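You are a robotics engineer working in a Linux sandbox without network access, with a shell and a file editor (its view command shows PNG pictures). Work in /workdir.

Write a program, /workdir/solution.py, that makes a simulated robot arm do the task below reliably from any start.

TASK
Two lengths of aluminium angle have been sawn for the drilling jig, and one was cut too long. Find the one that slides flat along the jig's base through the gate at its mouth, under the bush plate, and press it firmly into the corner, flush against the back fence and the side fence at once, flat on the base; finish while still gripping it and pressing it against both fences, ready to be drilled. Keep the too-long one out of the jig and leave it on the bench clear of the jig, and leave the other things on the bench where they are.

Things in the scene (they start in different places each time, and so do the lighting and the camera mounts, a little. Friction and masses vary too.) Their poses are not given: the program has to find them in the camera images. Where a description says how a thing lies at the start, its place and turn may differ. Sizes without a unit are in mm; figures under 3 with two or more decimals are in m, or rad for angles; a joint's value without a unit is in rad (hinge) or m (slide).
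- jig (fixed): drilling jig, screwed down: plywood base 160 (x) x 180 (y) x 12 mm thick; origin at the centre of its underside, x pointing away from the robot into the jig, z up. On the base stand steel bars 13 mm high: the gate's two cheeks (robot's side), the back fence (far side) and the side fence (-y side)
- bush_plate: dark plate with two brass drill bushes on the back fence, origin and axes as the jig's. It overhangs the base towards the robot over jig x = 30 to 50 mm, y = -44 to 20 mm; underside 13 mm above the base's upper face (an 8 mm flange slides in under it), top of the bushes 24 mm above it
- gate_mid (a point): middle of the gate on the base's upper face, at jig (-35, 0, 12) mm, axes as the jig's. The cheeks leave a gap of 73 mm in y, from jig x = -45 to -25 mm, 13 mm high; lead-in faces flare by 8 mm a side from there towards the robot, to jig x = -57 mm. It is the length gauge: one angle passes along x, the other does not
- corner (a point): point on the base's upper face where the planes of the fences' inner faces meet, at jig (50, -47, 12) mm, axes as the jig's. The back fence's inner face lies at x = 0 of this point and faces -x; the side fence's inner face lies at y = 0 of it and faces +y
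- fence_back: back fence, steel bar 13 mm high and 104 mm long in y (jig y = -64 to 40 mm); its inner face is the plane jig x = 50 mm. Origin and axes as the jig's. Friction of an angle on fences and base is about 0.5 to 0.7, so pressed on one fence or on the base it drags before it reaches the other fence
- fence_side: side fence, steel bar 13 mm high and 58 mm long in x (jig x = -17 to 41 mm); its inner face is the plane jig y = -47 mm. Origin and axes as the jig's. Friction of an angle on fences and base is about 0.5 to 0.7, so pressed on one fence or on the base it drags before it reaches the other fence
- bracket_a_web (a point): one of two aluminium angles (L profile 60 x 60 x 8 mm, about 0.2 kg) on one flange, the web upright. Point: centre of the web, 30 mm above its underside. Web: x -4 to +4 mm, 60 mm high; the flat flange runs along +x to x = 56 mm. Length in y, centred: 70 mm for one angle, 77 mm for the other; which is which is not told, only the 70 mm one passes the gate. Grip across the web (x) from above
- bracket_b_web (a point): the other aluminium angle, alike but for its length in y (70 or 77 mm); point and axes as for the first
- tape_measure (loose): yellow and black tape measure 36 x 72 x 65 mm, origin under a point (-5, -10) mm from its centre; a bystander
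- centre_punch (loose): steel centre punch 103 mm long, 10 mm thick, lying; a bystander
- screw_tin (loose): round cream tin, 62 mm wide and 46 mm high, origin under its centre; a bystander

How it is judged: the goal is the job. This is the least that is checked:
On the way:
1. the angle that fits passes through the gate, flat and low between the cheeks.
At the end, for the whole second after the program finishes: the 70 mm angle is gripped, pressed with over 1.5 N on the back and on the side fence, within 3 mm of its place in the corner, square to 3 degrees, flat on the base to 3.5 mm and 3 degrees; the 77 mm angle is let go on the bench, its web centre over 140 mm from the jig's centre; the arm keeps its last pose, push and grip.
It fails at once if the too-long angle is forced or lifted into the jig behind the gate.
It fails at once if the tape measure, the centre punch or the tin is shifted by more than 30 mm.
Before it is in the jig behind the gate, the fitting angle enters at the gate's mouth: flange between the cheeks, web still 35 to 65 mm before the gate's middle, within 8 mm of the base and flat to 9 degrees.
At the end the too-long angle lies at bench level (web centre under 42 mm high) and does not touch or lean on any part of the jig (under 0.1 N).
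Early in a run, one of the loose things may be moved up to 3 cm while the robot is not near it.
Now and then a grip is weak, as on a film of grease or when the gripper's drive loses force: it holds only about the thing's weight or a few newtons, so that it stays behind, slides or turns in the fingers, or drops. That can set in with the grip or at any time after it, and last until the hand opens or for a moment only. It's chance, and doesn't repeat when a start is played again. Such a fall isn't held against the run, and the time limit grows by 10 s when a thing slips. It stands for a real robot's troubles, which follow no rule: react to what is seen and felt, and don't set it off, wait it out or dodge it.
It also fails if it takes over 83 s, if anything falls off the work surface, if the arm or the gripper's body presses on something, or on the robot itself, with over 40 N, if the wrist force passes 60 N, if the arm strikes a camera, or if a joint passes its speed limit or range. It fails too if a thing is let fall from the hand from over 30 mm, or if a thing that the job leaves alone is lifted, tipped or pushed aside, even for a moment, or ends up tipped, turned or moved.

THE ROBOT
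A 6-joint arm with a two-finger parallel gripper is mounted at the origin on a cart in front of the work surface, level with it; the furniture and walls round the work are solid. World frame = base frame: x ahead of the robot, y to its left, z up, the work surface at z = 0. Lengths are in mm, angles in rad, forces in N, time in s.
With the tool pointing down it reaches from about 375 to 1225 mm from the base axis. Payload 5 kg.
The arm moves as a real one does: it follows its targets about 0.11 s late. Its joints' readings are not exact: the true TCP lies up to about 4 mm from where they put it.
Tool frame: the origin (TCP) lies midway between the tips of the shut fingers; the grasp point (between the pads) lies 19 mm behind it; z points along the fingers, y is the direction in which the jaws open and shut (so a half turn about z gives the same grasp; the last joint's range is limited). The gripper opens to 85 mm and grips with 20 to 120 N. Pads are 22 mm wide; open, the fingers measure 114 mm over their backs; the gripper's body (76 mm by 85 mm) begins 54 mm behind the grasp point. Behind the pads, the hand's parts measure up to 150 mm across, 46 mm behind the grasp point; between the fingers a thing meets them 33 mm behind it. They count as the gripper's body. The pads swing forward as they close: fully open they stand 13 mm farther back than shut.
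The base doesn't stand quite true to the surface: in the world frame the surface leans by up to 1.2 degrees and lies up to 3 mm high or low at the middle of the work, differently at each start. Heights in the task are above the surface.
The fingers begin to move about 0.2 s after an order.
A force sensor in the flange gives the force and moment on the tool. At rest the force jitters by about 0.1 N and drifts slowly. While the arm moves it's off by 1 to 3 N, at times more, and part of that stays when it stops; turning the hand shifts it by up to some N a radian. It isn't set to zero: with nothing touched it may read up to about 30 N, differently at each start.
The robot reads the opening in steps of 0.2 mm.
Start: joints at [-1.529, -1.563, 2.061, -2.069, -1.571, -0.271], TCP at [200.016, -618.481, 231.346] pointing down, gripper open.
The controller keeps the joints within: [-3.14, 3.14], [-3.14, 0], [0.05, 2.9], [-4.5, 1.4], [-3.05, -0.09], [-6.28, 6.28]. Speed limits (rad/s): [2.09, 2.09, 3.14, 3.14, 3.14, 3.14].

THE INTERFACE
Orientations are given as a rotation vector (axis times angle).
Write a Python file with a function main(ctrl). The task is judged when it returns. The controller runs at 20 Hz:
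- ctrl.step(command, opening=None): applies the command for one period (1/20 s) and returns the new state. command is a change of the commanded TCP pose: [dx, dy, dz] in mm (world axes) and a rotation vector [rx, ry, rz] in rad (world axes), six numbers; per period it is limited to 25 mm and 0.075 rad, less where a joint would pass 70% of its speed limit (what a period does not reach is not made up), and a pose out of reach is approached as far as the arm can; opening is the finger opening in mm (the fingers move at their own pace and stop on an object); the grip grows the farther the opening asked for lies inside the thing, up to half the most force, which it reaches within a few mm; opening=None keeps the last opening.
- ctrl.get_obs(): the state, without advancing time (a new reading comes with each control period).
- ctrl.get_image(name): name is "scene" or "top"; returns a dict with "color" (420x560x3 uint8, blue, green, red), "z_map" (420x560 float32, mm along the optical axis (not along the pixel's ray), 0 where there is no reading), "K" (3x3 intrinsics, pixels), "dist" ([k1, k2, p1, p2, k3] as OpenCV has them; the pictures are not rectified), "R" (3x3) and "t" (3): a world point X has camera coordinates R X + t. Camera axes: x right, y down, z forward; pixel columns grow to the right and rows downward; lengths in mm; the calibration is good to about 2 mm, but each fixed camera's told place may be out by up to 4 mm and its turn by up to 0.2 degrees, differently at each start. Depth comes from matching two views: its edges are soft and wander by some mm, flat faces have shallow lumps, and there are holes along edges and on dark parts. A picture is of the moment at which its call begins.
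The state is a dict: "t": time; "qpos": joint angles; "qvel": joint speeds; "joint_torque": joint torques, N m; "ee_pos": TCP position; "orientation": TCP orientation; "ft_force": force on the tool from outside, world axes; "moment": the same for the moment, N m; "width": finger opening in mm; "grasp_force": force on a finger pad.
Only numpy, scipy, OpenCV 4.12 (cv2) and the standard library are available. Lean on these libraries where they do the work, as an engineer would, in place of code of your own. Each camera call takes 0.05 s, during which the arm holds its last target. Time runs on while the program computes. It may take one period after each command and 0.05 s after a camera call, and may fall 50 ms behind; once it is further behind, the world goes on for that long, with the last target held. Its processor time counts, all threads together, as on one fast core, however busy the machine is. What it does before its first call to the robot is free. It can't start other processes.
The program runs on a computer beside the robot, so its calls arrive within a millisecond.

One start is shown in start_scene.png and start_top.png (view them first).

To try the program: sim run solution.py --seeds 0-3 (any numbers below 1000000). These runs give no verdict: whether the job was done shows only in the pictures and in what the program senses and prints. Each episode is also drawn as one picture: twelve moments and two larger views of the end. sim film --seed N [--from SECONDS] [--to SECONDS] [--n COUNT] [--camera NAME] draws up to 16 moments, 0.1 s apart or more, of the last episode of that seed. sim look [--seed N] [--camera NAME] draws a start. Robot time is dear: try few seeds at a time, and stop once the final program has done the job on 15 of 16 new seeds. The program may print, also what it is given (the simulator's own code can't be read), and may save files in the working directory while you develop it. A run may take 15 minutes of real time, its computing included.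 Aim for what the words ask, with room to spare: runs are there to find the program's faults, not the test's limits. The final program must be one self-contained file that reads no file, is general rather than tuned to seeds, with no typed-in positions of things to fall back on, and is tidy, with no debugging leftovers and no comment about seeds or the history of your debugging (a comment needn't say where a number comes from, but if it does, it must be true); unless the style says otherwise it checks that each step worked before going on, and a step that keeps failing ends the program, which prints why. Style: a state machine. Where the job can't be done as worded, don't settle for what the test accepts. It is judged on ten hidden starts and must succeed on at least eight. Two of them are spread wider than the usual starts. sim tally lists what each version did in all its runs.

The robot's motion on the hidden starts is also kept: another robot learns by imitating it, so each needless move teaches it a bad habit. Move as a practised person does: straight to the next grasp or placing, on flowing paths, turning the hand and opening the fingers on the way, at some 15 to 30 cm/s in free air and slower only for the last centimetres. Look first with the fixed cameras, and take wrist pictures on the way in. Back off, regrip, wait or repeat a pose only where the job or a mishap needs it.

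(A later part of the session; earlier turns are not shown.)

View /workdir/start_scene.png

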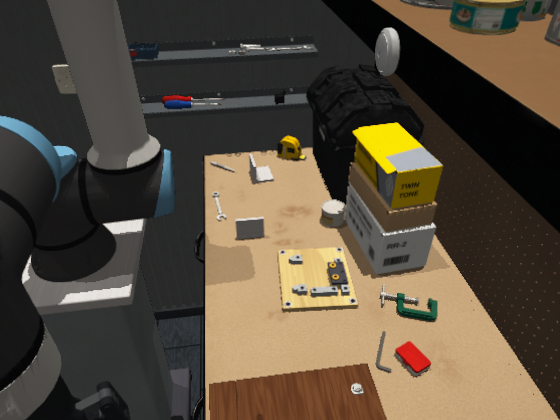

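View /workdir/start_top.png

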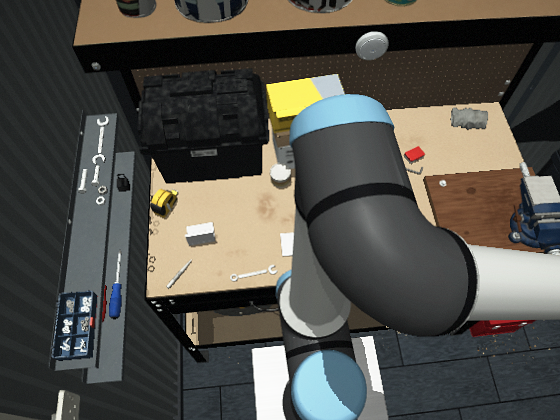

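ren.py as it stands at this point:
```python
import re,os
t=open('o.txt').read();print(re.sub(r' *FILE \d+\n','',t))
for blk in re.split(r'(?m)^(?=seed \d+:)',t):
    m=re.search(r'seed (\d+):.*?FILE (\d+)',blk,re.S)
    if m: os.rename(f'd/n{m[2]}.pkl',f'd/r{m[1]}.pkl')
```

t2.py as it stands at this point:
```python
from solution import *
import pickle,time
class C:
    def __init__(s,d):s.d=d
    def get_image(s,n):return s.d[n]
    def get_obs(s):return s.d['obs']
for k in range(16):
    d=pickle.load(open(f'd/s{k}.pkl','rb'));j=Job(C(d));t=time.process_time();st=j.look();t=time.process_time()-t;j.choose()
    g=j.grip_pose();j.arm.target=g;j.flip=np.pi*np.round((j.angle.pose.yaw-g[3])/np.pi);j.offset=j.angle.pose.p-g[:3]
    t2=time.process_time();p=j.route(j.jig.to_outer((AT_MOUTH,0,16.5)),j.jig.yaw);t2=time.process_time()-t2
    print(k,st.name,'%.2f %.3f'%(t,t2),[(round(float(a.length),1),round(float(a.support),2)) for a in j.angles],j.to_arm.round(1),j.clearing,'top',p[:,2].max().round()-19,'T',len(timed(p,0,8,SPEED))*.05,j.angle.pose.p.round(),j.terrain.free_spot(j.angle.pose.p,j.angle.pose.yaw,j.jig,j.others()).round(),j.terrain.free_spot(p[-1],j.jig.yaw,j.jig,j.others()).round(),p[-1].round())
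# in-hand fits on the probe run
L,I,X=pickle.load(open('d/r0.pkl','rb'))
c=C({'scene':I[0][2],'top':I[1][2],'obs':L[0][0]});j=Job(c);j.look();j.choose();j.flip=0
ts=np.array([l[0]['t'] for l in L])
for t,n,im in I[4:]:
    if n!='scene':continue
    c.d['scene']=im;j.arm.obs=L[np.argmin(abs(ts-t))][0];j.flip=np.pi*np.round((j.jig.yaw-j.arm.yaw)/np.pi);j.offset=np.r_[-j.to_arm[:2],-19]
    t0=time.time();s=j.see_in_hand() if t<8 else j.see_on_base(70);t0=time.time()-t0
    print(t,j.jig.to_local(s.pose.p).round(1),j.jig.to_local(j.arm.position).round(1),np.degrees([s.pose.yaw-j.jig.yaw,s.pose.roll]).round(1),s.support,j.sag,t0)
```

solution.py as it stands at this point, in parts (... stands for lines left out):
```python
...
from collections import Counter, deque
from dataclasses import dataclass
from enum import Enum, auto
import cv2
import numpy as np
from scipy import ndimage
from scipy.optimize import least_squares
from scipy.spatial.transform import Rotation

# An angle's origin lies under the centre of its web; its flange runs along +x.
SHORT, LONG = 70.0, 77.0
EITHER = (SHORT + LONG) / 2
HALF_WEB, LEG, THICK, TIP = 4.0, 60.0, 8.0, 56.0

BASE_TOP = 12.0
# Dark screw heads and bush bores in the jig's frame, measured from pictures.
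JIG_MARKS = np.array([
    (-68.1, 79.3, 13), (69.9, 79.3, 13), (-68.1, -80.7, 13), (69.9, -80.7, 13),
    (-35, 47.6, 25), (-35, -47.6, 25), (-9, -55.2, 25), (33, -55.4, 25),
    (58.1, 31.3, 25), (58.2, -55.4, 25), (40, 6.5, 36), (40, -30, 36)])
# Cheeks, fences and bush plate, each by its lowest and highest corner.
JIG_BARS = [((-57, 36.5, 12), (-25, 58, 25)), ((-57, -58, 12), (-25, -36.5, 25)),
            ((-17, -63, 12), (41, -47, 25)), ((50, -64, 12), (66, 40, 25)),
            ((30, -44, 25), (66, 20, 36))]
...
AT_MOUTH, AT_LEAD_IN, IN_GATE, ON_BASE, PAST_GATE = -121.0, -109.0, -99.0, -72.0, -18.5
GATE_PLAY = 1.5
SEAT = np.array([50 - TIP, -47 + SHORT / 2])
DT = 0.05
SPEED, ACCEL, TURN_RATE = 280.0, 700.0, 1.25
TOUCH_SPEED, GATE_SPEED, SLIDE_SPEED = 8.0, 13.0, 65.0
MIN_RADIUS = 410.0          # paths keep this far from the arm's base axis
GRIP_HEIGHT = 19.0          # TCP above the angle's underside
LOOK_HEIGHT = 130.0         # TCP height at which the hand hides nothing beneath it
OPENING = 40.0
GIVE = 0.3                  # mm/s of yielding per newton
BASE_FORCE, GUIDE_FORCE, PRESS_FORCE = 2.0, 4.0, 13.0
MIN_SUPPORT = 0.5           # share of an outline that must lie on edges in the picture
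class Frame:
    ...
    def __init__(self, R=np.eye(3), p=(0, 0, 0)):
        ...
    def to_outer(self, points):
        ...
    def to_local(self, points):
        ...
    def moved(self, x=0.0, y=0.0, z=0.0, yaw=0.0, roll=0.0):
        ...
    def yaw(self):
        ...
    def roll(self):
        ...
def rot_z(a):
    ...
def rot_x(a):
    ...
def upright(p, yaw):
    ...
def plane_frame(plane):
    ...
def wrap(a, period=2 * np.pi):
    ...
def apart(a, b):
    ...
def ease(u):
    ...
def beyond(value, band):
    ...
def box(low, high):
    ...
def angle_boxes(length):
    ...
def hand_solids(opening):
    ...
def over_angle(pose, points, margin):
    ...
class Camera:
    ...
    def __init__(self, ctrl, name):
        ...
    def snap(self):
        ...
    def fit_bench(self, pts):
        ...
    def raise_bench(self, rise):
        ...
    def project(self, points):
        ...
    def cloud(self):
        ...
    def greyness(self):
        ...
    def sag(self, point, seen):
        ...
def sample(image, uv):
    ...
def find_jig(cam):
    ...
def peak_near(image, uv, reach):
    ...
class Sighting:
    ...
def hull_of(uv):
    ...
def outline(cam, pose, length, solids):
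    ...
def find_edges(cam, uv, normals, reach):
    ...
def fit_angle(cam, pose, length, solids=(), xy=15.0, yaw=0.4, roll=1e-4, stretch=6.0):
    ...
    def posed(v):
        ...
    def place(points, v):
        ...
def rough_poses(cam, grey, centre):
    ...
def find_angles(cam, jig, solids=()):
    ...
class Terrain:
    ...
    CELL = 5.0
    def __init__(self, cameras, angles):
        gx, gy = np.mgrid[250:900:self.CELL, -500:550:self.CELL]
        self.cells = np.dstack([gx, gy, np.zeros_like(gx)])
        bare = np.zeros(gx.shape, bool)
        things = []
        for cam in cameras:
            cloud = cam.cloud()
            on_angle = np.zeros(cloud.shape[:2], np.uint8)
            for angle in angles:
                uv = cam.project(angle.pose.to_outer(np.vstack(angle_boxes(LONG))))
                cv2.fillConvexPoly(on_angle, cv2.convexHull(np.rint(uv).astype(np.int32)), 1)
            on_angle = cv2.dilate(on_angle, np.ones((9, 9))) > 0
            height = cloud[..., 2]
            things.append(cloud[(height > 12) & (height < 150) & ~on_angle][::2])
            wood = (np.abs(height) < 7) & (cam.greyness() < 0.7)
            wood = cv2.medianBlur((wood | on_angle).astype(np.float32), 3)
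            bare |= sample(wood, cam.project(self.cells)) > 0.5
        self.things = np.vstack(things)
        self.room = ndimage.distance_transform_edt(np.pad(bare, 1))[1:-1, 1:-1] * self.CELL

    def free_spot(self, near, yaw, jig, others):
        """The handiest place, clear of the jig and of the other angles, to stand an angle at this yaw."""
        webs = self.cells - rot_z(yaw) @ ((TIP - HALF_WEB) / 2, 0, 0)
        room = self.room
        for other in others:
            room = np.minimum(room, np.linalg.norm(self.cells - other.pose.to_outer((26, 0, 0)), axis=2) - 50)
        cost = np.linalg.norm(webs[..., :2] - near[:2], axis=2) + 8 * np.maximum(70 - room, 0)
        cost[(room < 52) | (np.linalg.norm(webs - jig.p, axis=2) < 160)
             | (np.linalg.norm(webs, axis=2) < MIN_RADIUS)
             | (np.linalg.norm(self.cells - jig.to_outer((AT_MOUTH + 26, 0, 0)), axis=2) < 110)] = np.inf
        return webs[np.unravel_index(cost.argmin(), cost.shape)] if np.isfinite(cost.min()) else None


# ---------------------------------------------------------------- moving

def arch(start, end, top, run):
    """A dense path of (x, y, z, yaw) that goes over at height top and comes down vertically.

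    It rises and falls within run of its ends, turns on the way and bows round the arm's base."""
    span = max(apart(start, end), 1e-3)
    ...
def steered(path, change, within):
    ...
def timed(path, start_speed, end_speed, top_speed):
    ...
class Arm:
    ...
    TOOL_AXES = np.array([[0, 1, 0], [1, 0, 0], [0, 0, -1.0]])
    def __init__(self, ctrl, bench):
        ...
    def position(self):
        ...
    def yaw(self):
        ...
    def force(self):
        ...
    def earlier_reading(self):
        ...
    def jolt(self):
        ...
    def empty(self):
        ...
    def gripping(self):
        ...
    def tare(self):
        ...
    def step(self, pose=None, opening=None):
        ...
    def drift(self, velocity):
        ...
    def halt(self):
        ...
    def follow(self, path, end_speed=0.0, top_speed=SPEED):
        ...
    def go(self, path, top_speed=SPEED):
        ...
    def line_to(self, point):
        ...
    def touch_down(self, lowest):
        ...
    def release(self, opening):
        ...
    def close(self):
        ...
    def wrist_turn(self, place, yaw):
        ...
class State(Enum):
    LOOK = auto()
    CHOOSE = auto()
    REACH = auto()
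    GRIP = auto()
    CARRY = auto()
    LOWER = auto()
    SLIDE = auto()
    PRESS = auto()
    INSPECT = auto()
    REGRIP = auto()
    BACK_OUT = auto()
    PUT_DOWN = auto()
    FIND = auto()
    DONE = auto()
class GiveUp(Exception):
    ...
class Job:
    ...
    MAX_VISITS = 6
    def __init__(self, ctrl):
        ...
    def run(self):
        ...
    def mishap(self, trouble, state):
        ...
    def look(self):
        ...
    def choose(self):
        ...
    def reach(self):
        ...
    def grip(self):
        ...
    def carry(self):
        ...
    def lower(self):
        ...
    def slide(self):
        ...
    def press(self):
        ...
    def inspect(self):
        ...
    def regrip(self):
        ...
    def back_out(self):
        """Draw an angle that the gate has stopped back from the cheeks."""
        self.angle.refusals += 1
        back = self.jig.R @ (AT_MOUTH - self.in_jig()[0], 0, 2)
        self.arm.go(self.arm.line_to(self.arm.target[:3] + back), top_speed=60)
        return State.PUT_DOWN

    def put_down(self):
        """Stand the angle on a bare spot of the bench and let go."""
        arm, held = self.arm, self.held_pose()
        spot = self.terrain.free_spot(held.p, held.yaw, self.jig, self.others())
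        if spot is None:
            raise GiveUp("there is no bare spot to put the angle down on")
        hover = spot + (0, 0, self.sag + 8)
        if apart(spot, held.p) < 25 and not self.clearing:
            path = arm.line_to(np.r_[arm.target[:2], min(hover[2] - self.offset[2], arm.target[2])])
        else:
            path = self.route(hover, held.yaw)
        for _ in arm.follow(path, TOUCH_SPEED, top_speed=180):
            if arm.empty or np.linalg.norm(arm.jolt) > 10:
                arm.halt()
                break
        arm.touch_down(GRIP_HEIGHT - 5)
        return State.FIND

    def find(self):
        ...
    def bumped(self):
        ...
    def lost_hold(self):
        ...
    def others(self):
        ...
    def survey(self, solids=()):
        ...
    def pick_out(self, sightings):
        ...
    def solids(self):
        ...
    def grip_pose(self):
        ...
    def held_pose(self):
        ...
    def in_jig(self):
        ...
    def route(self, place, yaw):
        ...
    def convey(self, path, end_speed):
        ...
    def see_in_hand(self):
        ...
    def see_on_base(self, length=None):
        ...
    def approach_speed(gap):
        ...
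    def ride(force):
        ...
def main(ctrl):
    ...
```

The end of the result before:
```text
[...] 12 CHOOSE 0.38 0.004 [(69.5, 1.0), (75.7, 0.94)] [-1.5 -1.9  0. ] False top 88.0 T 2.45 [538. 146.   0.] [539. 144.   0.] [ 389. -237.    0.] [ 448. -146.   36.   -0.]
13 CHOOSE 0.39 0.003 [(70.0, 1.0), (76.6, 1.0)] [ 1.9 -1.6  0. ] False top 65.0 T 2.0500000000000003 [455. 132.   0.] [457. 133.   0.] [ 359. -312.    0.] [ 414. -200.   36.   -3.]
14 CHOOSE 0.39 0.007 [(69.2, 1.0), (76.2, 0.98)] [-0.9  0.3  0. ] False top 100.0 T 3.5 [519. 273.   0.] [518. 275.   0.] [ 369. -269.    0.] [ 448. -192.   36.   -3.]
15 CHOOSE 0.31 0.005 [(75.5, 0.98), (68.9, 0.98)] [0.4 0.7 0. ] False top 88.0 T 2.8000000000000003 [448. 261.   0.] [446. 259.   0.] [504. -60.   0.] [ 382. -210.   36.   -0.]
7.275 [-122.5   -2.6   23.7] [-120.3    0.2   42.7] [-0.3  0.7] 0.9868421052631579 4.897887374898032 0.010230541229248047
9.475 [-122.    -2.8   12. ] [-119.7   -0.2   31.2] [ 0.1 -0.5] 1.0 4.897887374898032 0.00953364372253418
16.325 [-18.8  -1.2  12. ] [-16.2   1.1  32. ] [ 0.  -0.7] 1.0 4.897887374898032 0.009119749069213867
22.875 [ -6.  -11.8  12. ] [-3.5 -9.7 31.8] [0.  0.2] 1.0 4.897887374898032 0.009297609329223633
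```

```bash
cd /workdir; python3 - <<'E'
s=open('solution.py').read()
s=s.replace('''            things.append(cloud[(height > 12) & (height < 150) & ~on_angle][::2])
''','''            step = cv2.morphologyEx(np.nan_to_num(cam.depth), cv2.MORPH_GRADIENT, np.ones((3, 3)))
            things.append(cloud[(height > 12) & (height < 150) & (step < 25) & ~on_angle][::2])
''')
a=s.index('    def free_spot');b=s.index('# ---------------------------------------------------------------- moving')
s=s[:a]+'''    def free_spot(self, pose, keep_out):
        """The handiest place to stand an angle now at pose, outside the discs (centre, radius); or None."""
        room = np.min([self.room] + [np.linalg.norm(self.cells - c, axis=2) - r for c, r in keep_out], axis=0)
        webs = self.cells - rot_z(pose.yaw) @ FOOT_CENTRE
        cost = np.linalg.norm((webs - pose.p)[..., :2], axis=2) + 2 * np.maximum(70 - room, 0)
        cost[(room < 54) | (np.linalg.norm(webs, axis=2) < MIN_RADIUS - 20)] = np.inf
        return webs[np.unravel_index(cost.argmin(), cost.shape)] if np.isfinite(cost.min()) else None


'''+s[b:]
s=s.replace('''HALF_WEB, LEG, THICK, TIP = 4.0, 60.0, 8.0, 56.0
''','''HALF_WEB, LEG, THICK, TIP = 4.0, 60.0, 8.0, 56.0
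FOOT_CENTRE = np.array([(TIP - HALF_WEB) / 2, 0, 0])
''')
s=s.replace('''        spot = self.terrain.free_spot(held.p, held.yaw, self.jig, self.others())
''','''        keep_out = [(a.pose.to_outer(FOOT_CENTRE), 55) for a in self.others()]
        if self.clearing:
            keep_out += [(self.jig.p, 135), (self.jig.to_outer(FOOT_CENTRE + (AT_MOUTH, 0, 0)), 65)]
        spot = self.terrain.free_spot(held, keep_out)
''')
s=s.replace('''        self.angle.refusals += 1
''','''        self.angle.refusals += 1
        self.clearing = True
''')
open('solution.py','w').write(s)
s=open('t2.py').read()
s=s.replace("j.terrain.free_spot(j.angle.pose.p,j.angle.pose.yaw,j.jig,j.others()).round(),j.terrain.free_spot(p[-1],j.jig.yaw,j.jig,j.others()).round()","j.terrain.free_spot(j.angle.pose,[]).round(),j.terrain.free_spot(j.jig.moved(AT_MOUTH),[]).round()")
open('t2.py','w').write(s)
E
OMP_NUM_THREADS=1 python3 t2.py | head -16
cat > dev.py <<'E'

def main(c):
    ctrl=Spy(c);job=Job(ctrl)
    def wrapst(n):
        f=getattr(job,n)
        def g():
            ctrl.tag=n;t=c.get_obs()['t'];r=f();LOG.append('%s@%.1f'%(n,t));return r
        setattr(job,n,g)
    LOG=[]
    for s in State:
        if s is not State.DONE: wrapst(s.name.lower())
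    global fit_angle
    f0=fit_angle
    def fa(*a,**k):
        r=f0(*a,**k)
        if ctrl.tag not in('look','find'): print('  fit',ctrl.tag,'%.1f'%c.get_obs()['t'],'d',(r.pose.p-a[1].p).round(1),'jig',job.jig.to_local(r.pose.p).round(1),'yaw %.1f roll %.1f sup %.2f'%(np.degrees(wrap(r.pose.yaw-a[1].yaw)),np.degrees(r.pose.roll),r.support))
        return r
    fit_angle=fa
    if 'inject' in globals(): inject(job,ctrl)
    try: job.run()
    finally:
        print(' '.join(LOG),'L',[round(float(a.length),1) for a in job.angles],'off',(job.offset@job.jig.R).round(1),'end',job.in_jig().round(1))
        ctrl.dump({'jig':(job.jig.R,job.jig.p),'bench':(job.arm.bench.R,job.arm.bench.p)})
E
cat > go.sh <<'E'
cat solution.py log.py dev.py $2 > e.py; sim run e.py --seeds $1 > o.txt; python3 ren.py
E
sh go.sh 1-2
```

```text
0 CHOOSE 0.34 0.002 [(76.6, 1.0), (68.7, 0.92)] [ 0.8 -2.   0. ] False top 48.0 T 1.4500000000000002 [477. -16.   0.] [479. -15.   0.] [ 369. -195.    0.] [ 422. -213.   36.   -3.]
1 CHOOSE 0.36 0.002 [(68.3, 0.96), (75.8, 0.91)] [-3.2  0.   0. ] False top 48.0 T 1.4000000000000001 [467. -40.   0.] [466. -40.   0.] [ 384. -255.    0.] [ 428. -235.   36.   -3.]
2 CHOOSE 0.45 0.002 [(71.4, 0.98), (76.6, 0.73)] [ 3.2 -1.7  0. ] False top 48.0 T 2.9000000000000004 [512.  91.   0.] [513.  93.   0.] [ 374. -211.    0.] [ 429. -220.   36.   -6.]
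3 CHOOSE 0.38 0.002 [(69.0, 1.0), (75.7, 1.0)] [-0.5 -1.3  0. ] False top 48.0 T 1.6500000000000001 [505.  34.   0.] [504.  34.   0.] [ 389. -241.    0.] [ 439. -222.   36.   -3.]
4 CHOOSE 0.37 0.002 [(68.7, 1.0), (75.7, 0.97)] [ 0.3 -2.   0. ] False top 48.0 T 2.4000000000000004 [435. 159.   0.] [436. 161.   0.] [ 379. -171.    0.] [ 430. -179.   36.   -0.]
5 CHOOSE 0.36 0.004 [(68.6, 0.98), (76.4, 0.97)] [ 0.  -2.5  0. ] False top 88.0 T 2.2 [493. 170.   0.] [494. 170.   0.] [ 399. -153.    0.] [ 445. -151.   36.   -3.]
6 CHOOSE 0.35 0.005 [(76.0, 1.0), (69.2, 0.99)] [ 0.1 -1.3  0. ] False top 88.0 T 2.7 [514. 198.   0.] [512. 197.   0.] [ 354. -259.    0.] [ 399. -258.   36.   -3.]
7 CHOOSE 0.32 0.002 [(68.5, 0.98), (76.4, 0.63)] [ 1.5 -1.7  0. ] False top 48.0 T 2.5 [445. -16.   0.] [447. -16.   0.] [ 364. -197.    0.] [ 421. -201.   36.   -0.]
8 CHOOSE 0.39 0.006 [(76.1, 0.97), (69.1, 0.76)] [-1.1 -2.2  0. ] False top 88.0 T 3.0500000000000003 [486. 363.   0.] [486. 364.   0.] [ 369. -208.    0.] [ 415. -186.   36.    0.]
9 CHOOSE 0.36 0.005 [(76.4, 0.99), (69.5, 0.94)] [ 4.4 -2.5  0. ] False top 88.0 T 2.75 [407. 289.   0.] [409. 290.   0.] [ 344. -278.    0.] [ 368. -173.   36.   -3.]
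10 CHOOSE 0.31 0.002 [(76.7, 1.0), (69.4, 0.99)] [ 1.2 -1.1  0. ] False top 48.0 T 1.6500000000000001 [482.  99.   0.] [481.  99.   0.] [ 389. -141.    0.] [ 441. -142.   36.   -3.]
11 CHOOSE 0.33 0.005 [(77.2, 0.94), (70.2, 0.94)] [0.  0.1 0. ] False top 88.0 T 3.25 [548. 203.   0.] [550. 201.   0.] [389. -60.   0.] [ 344. -223.   36.   -0.]
12 CHOOSE 0.36 0.002 [(69.5, 1.0), (75.7, 0.94)] [-1.5 -1.9  0. ] False top 48.0 T 2.15 [538. 146.   0.] [539. 144.   0.] [ 399. -152.    0.] [ 448. -146.   36.   -0.]
13 CHOOSE 0.39 0.002 [(70.0, 1.0), (76.6, 1.0)] [ 1.9 -1.6  0. ] False top 48.0 T 1.9000000000000001 [455. 132.   0.] [457. 133.   0.] [ 359. -197.    0.] [ 414. -200.   36.   -3.]
14 CHOOSE 0.36 0.005 [(69.2, 1.0), (76.2, 0.98)] [-0.9  0.3  0. ] False top 88.0 T 2.7 [519. 273.   0.] [518. 275.   0.] [ 399. -194.    0.] [ 448. -192.   36.   -3.]
15 CHOOSE 0.32 0.005 [(75.5, 0.98), (68.9, 0.98)] [0.4 0.7 0. ] False top 88.0 T 2.8000000000000003 [448. 261.   0.] [446. 259.   0.] [389. -55.   0.] [ 382. -210.   36.   -0.]
seed 1: ran (14.92 s, 0.28 s of it while the program computed)
  peaks (forces smoothed over 0.04 s; joint_speed as a share of its limit): {'wrist_N': 17.55, 'joint_speed': 0.31}
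  printed:
      fit reach 3.1 d [0.1 0.1 0. ] jig [-51.1 185.3   0. ] yaw -0.3 roll 0.0 sup 1.00
      fit carry 4.7 d [-0.1 -1.5  0. ] jig [-53.5 179.6  19.4] yaw 0.8 roll -0.2 sup 1.00
      fit carry 5.5 d [-0.4 -1.5  0. ] jig [-106.8   37.9   46. ] yaw 1.0 roll 1.2 sup 1.00
      fit lower 6.9 d [ 0.2 -0.   0. ] jig [-120.7   -0.2   12. ] yaw 0.8 roll 1.1 sup 1.00
      fit inspect 13.6 d [ 0.2 -0.   0. ] jig [ -5.8 -12.1  12. ] yaw 0.0 roll -0.0 sup 0.92
    The angle is pressed with 12 N on the back fence and 12 N on the side fence.
    look@0.0 choose@0.4 reach@0.4 grip@3.8 carry@4.3 lower@6.0 slide@6.9 press@9.6 inspect@13.5 L [68.3, 75.8] off [  2.5  -2.  -19. ] end [ -4.4 -15.5]
seed 2: ran (19.21 s, 0.31 s of it while the program computed)
  peaks (forces smoothed over 0.04 s; joint_speed as a share of its limit): {'wrist_N': 38.3, 'joint_speed': 0.32}
  printed:
      fit reach 3.6 d [0.  0.3 0. ] jig [-86.6 319.3   0. ] yaw 0.1 roll -0.0 sup 0.98
      fit carry 5.3 d [-1.4  3.   0. ] jig [-89.4 317.3  19.4] yaw -0.6 roll -1.4 sup 1.00
      fit carry 7.5 d [1.3 8.4 0. ] jig [-116.6   50.9   46.2] yaw 0.5 roll -0.1 sup 1.00
      fit lower 8.7 d [1.1 0.1 0. ] jig [-119.9    0.3   12. ] yaw 0.3 roll -0.3 sup 1.00
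    14.8 s: the angle slips in the fingers; next REGRIP
      fit regrip 15.2 d [-0.3  3.9  0. ] jig [ -5.7 -12.3  12. ] yaw 0.3 roll -0.3 sup 1.00
      fit regrip 16.1 d [1.  1.4 0. ] jig [ -5.7 -10.8  12. ] yaw -0.9 roll -0.0 sup 1.00
      fit inspect 17.9 d [0.1 0.3 0. ] jig [ -6.  -11.7  12. ] yaw -0.0 roll 0.0 sup 1.00
    The angle is pressed with 12 N on the back fence and 12 N on the side fence.
    look@0.0 choose@0.4 reach@0.4 grip@4.4 carry@4.9 lower@8.0 slide@8.7 press@11.4 regrip@14.8 press@16.1 inspect@17.8 L [71.4, 76.6] off [ -2.9   2.7 -19. ] end [ -4.1 -12.8]
seed 1 drawn, picture: /workdir/pics/film_19_1.png
seed 2 drawn, picture: /workdir/pics/film_19_2.png
2 run
```

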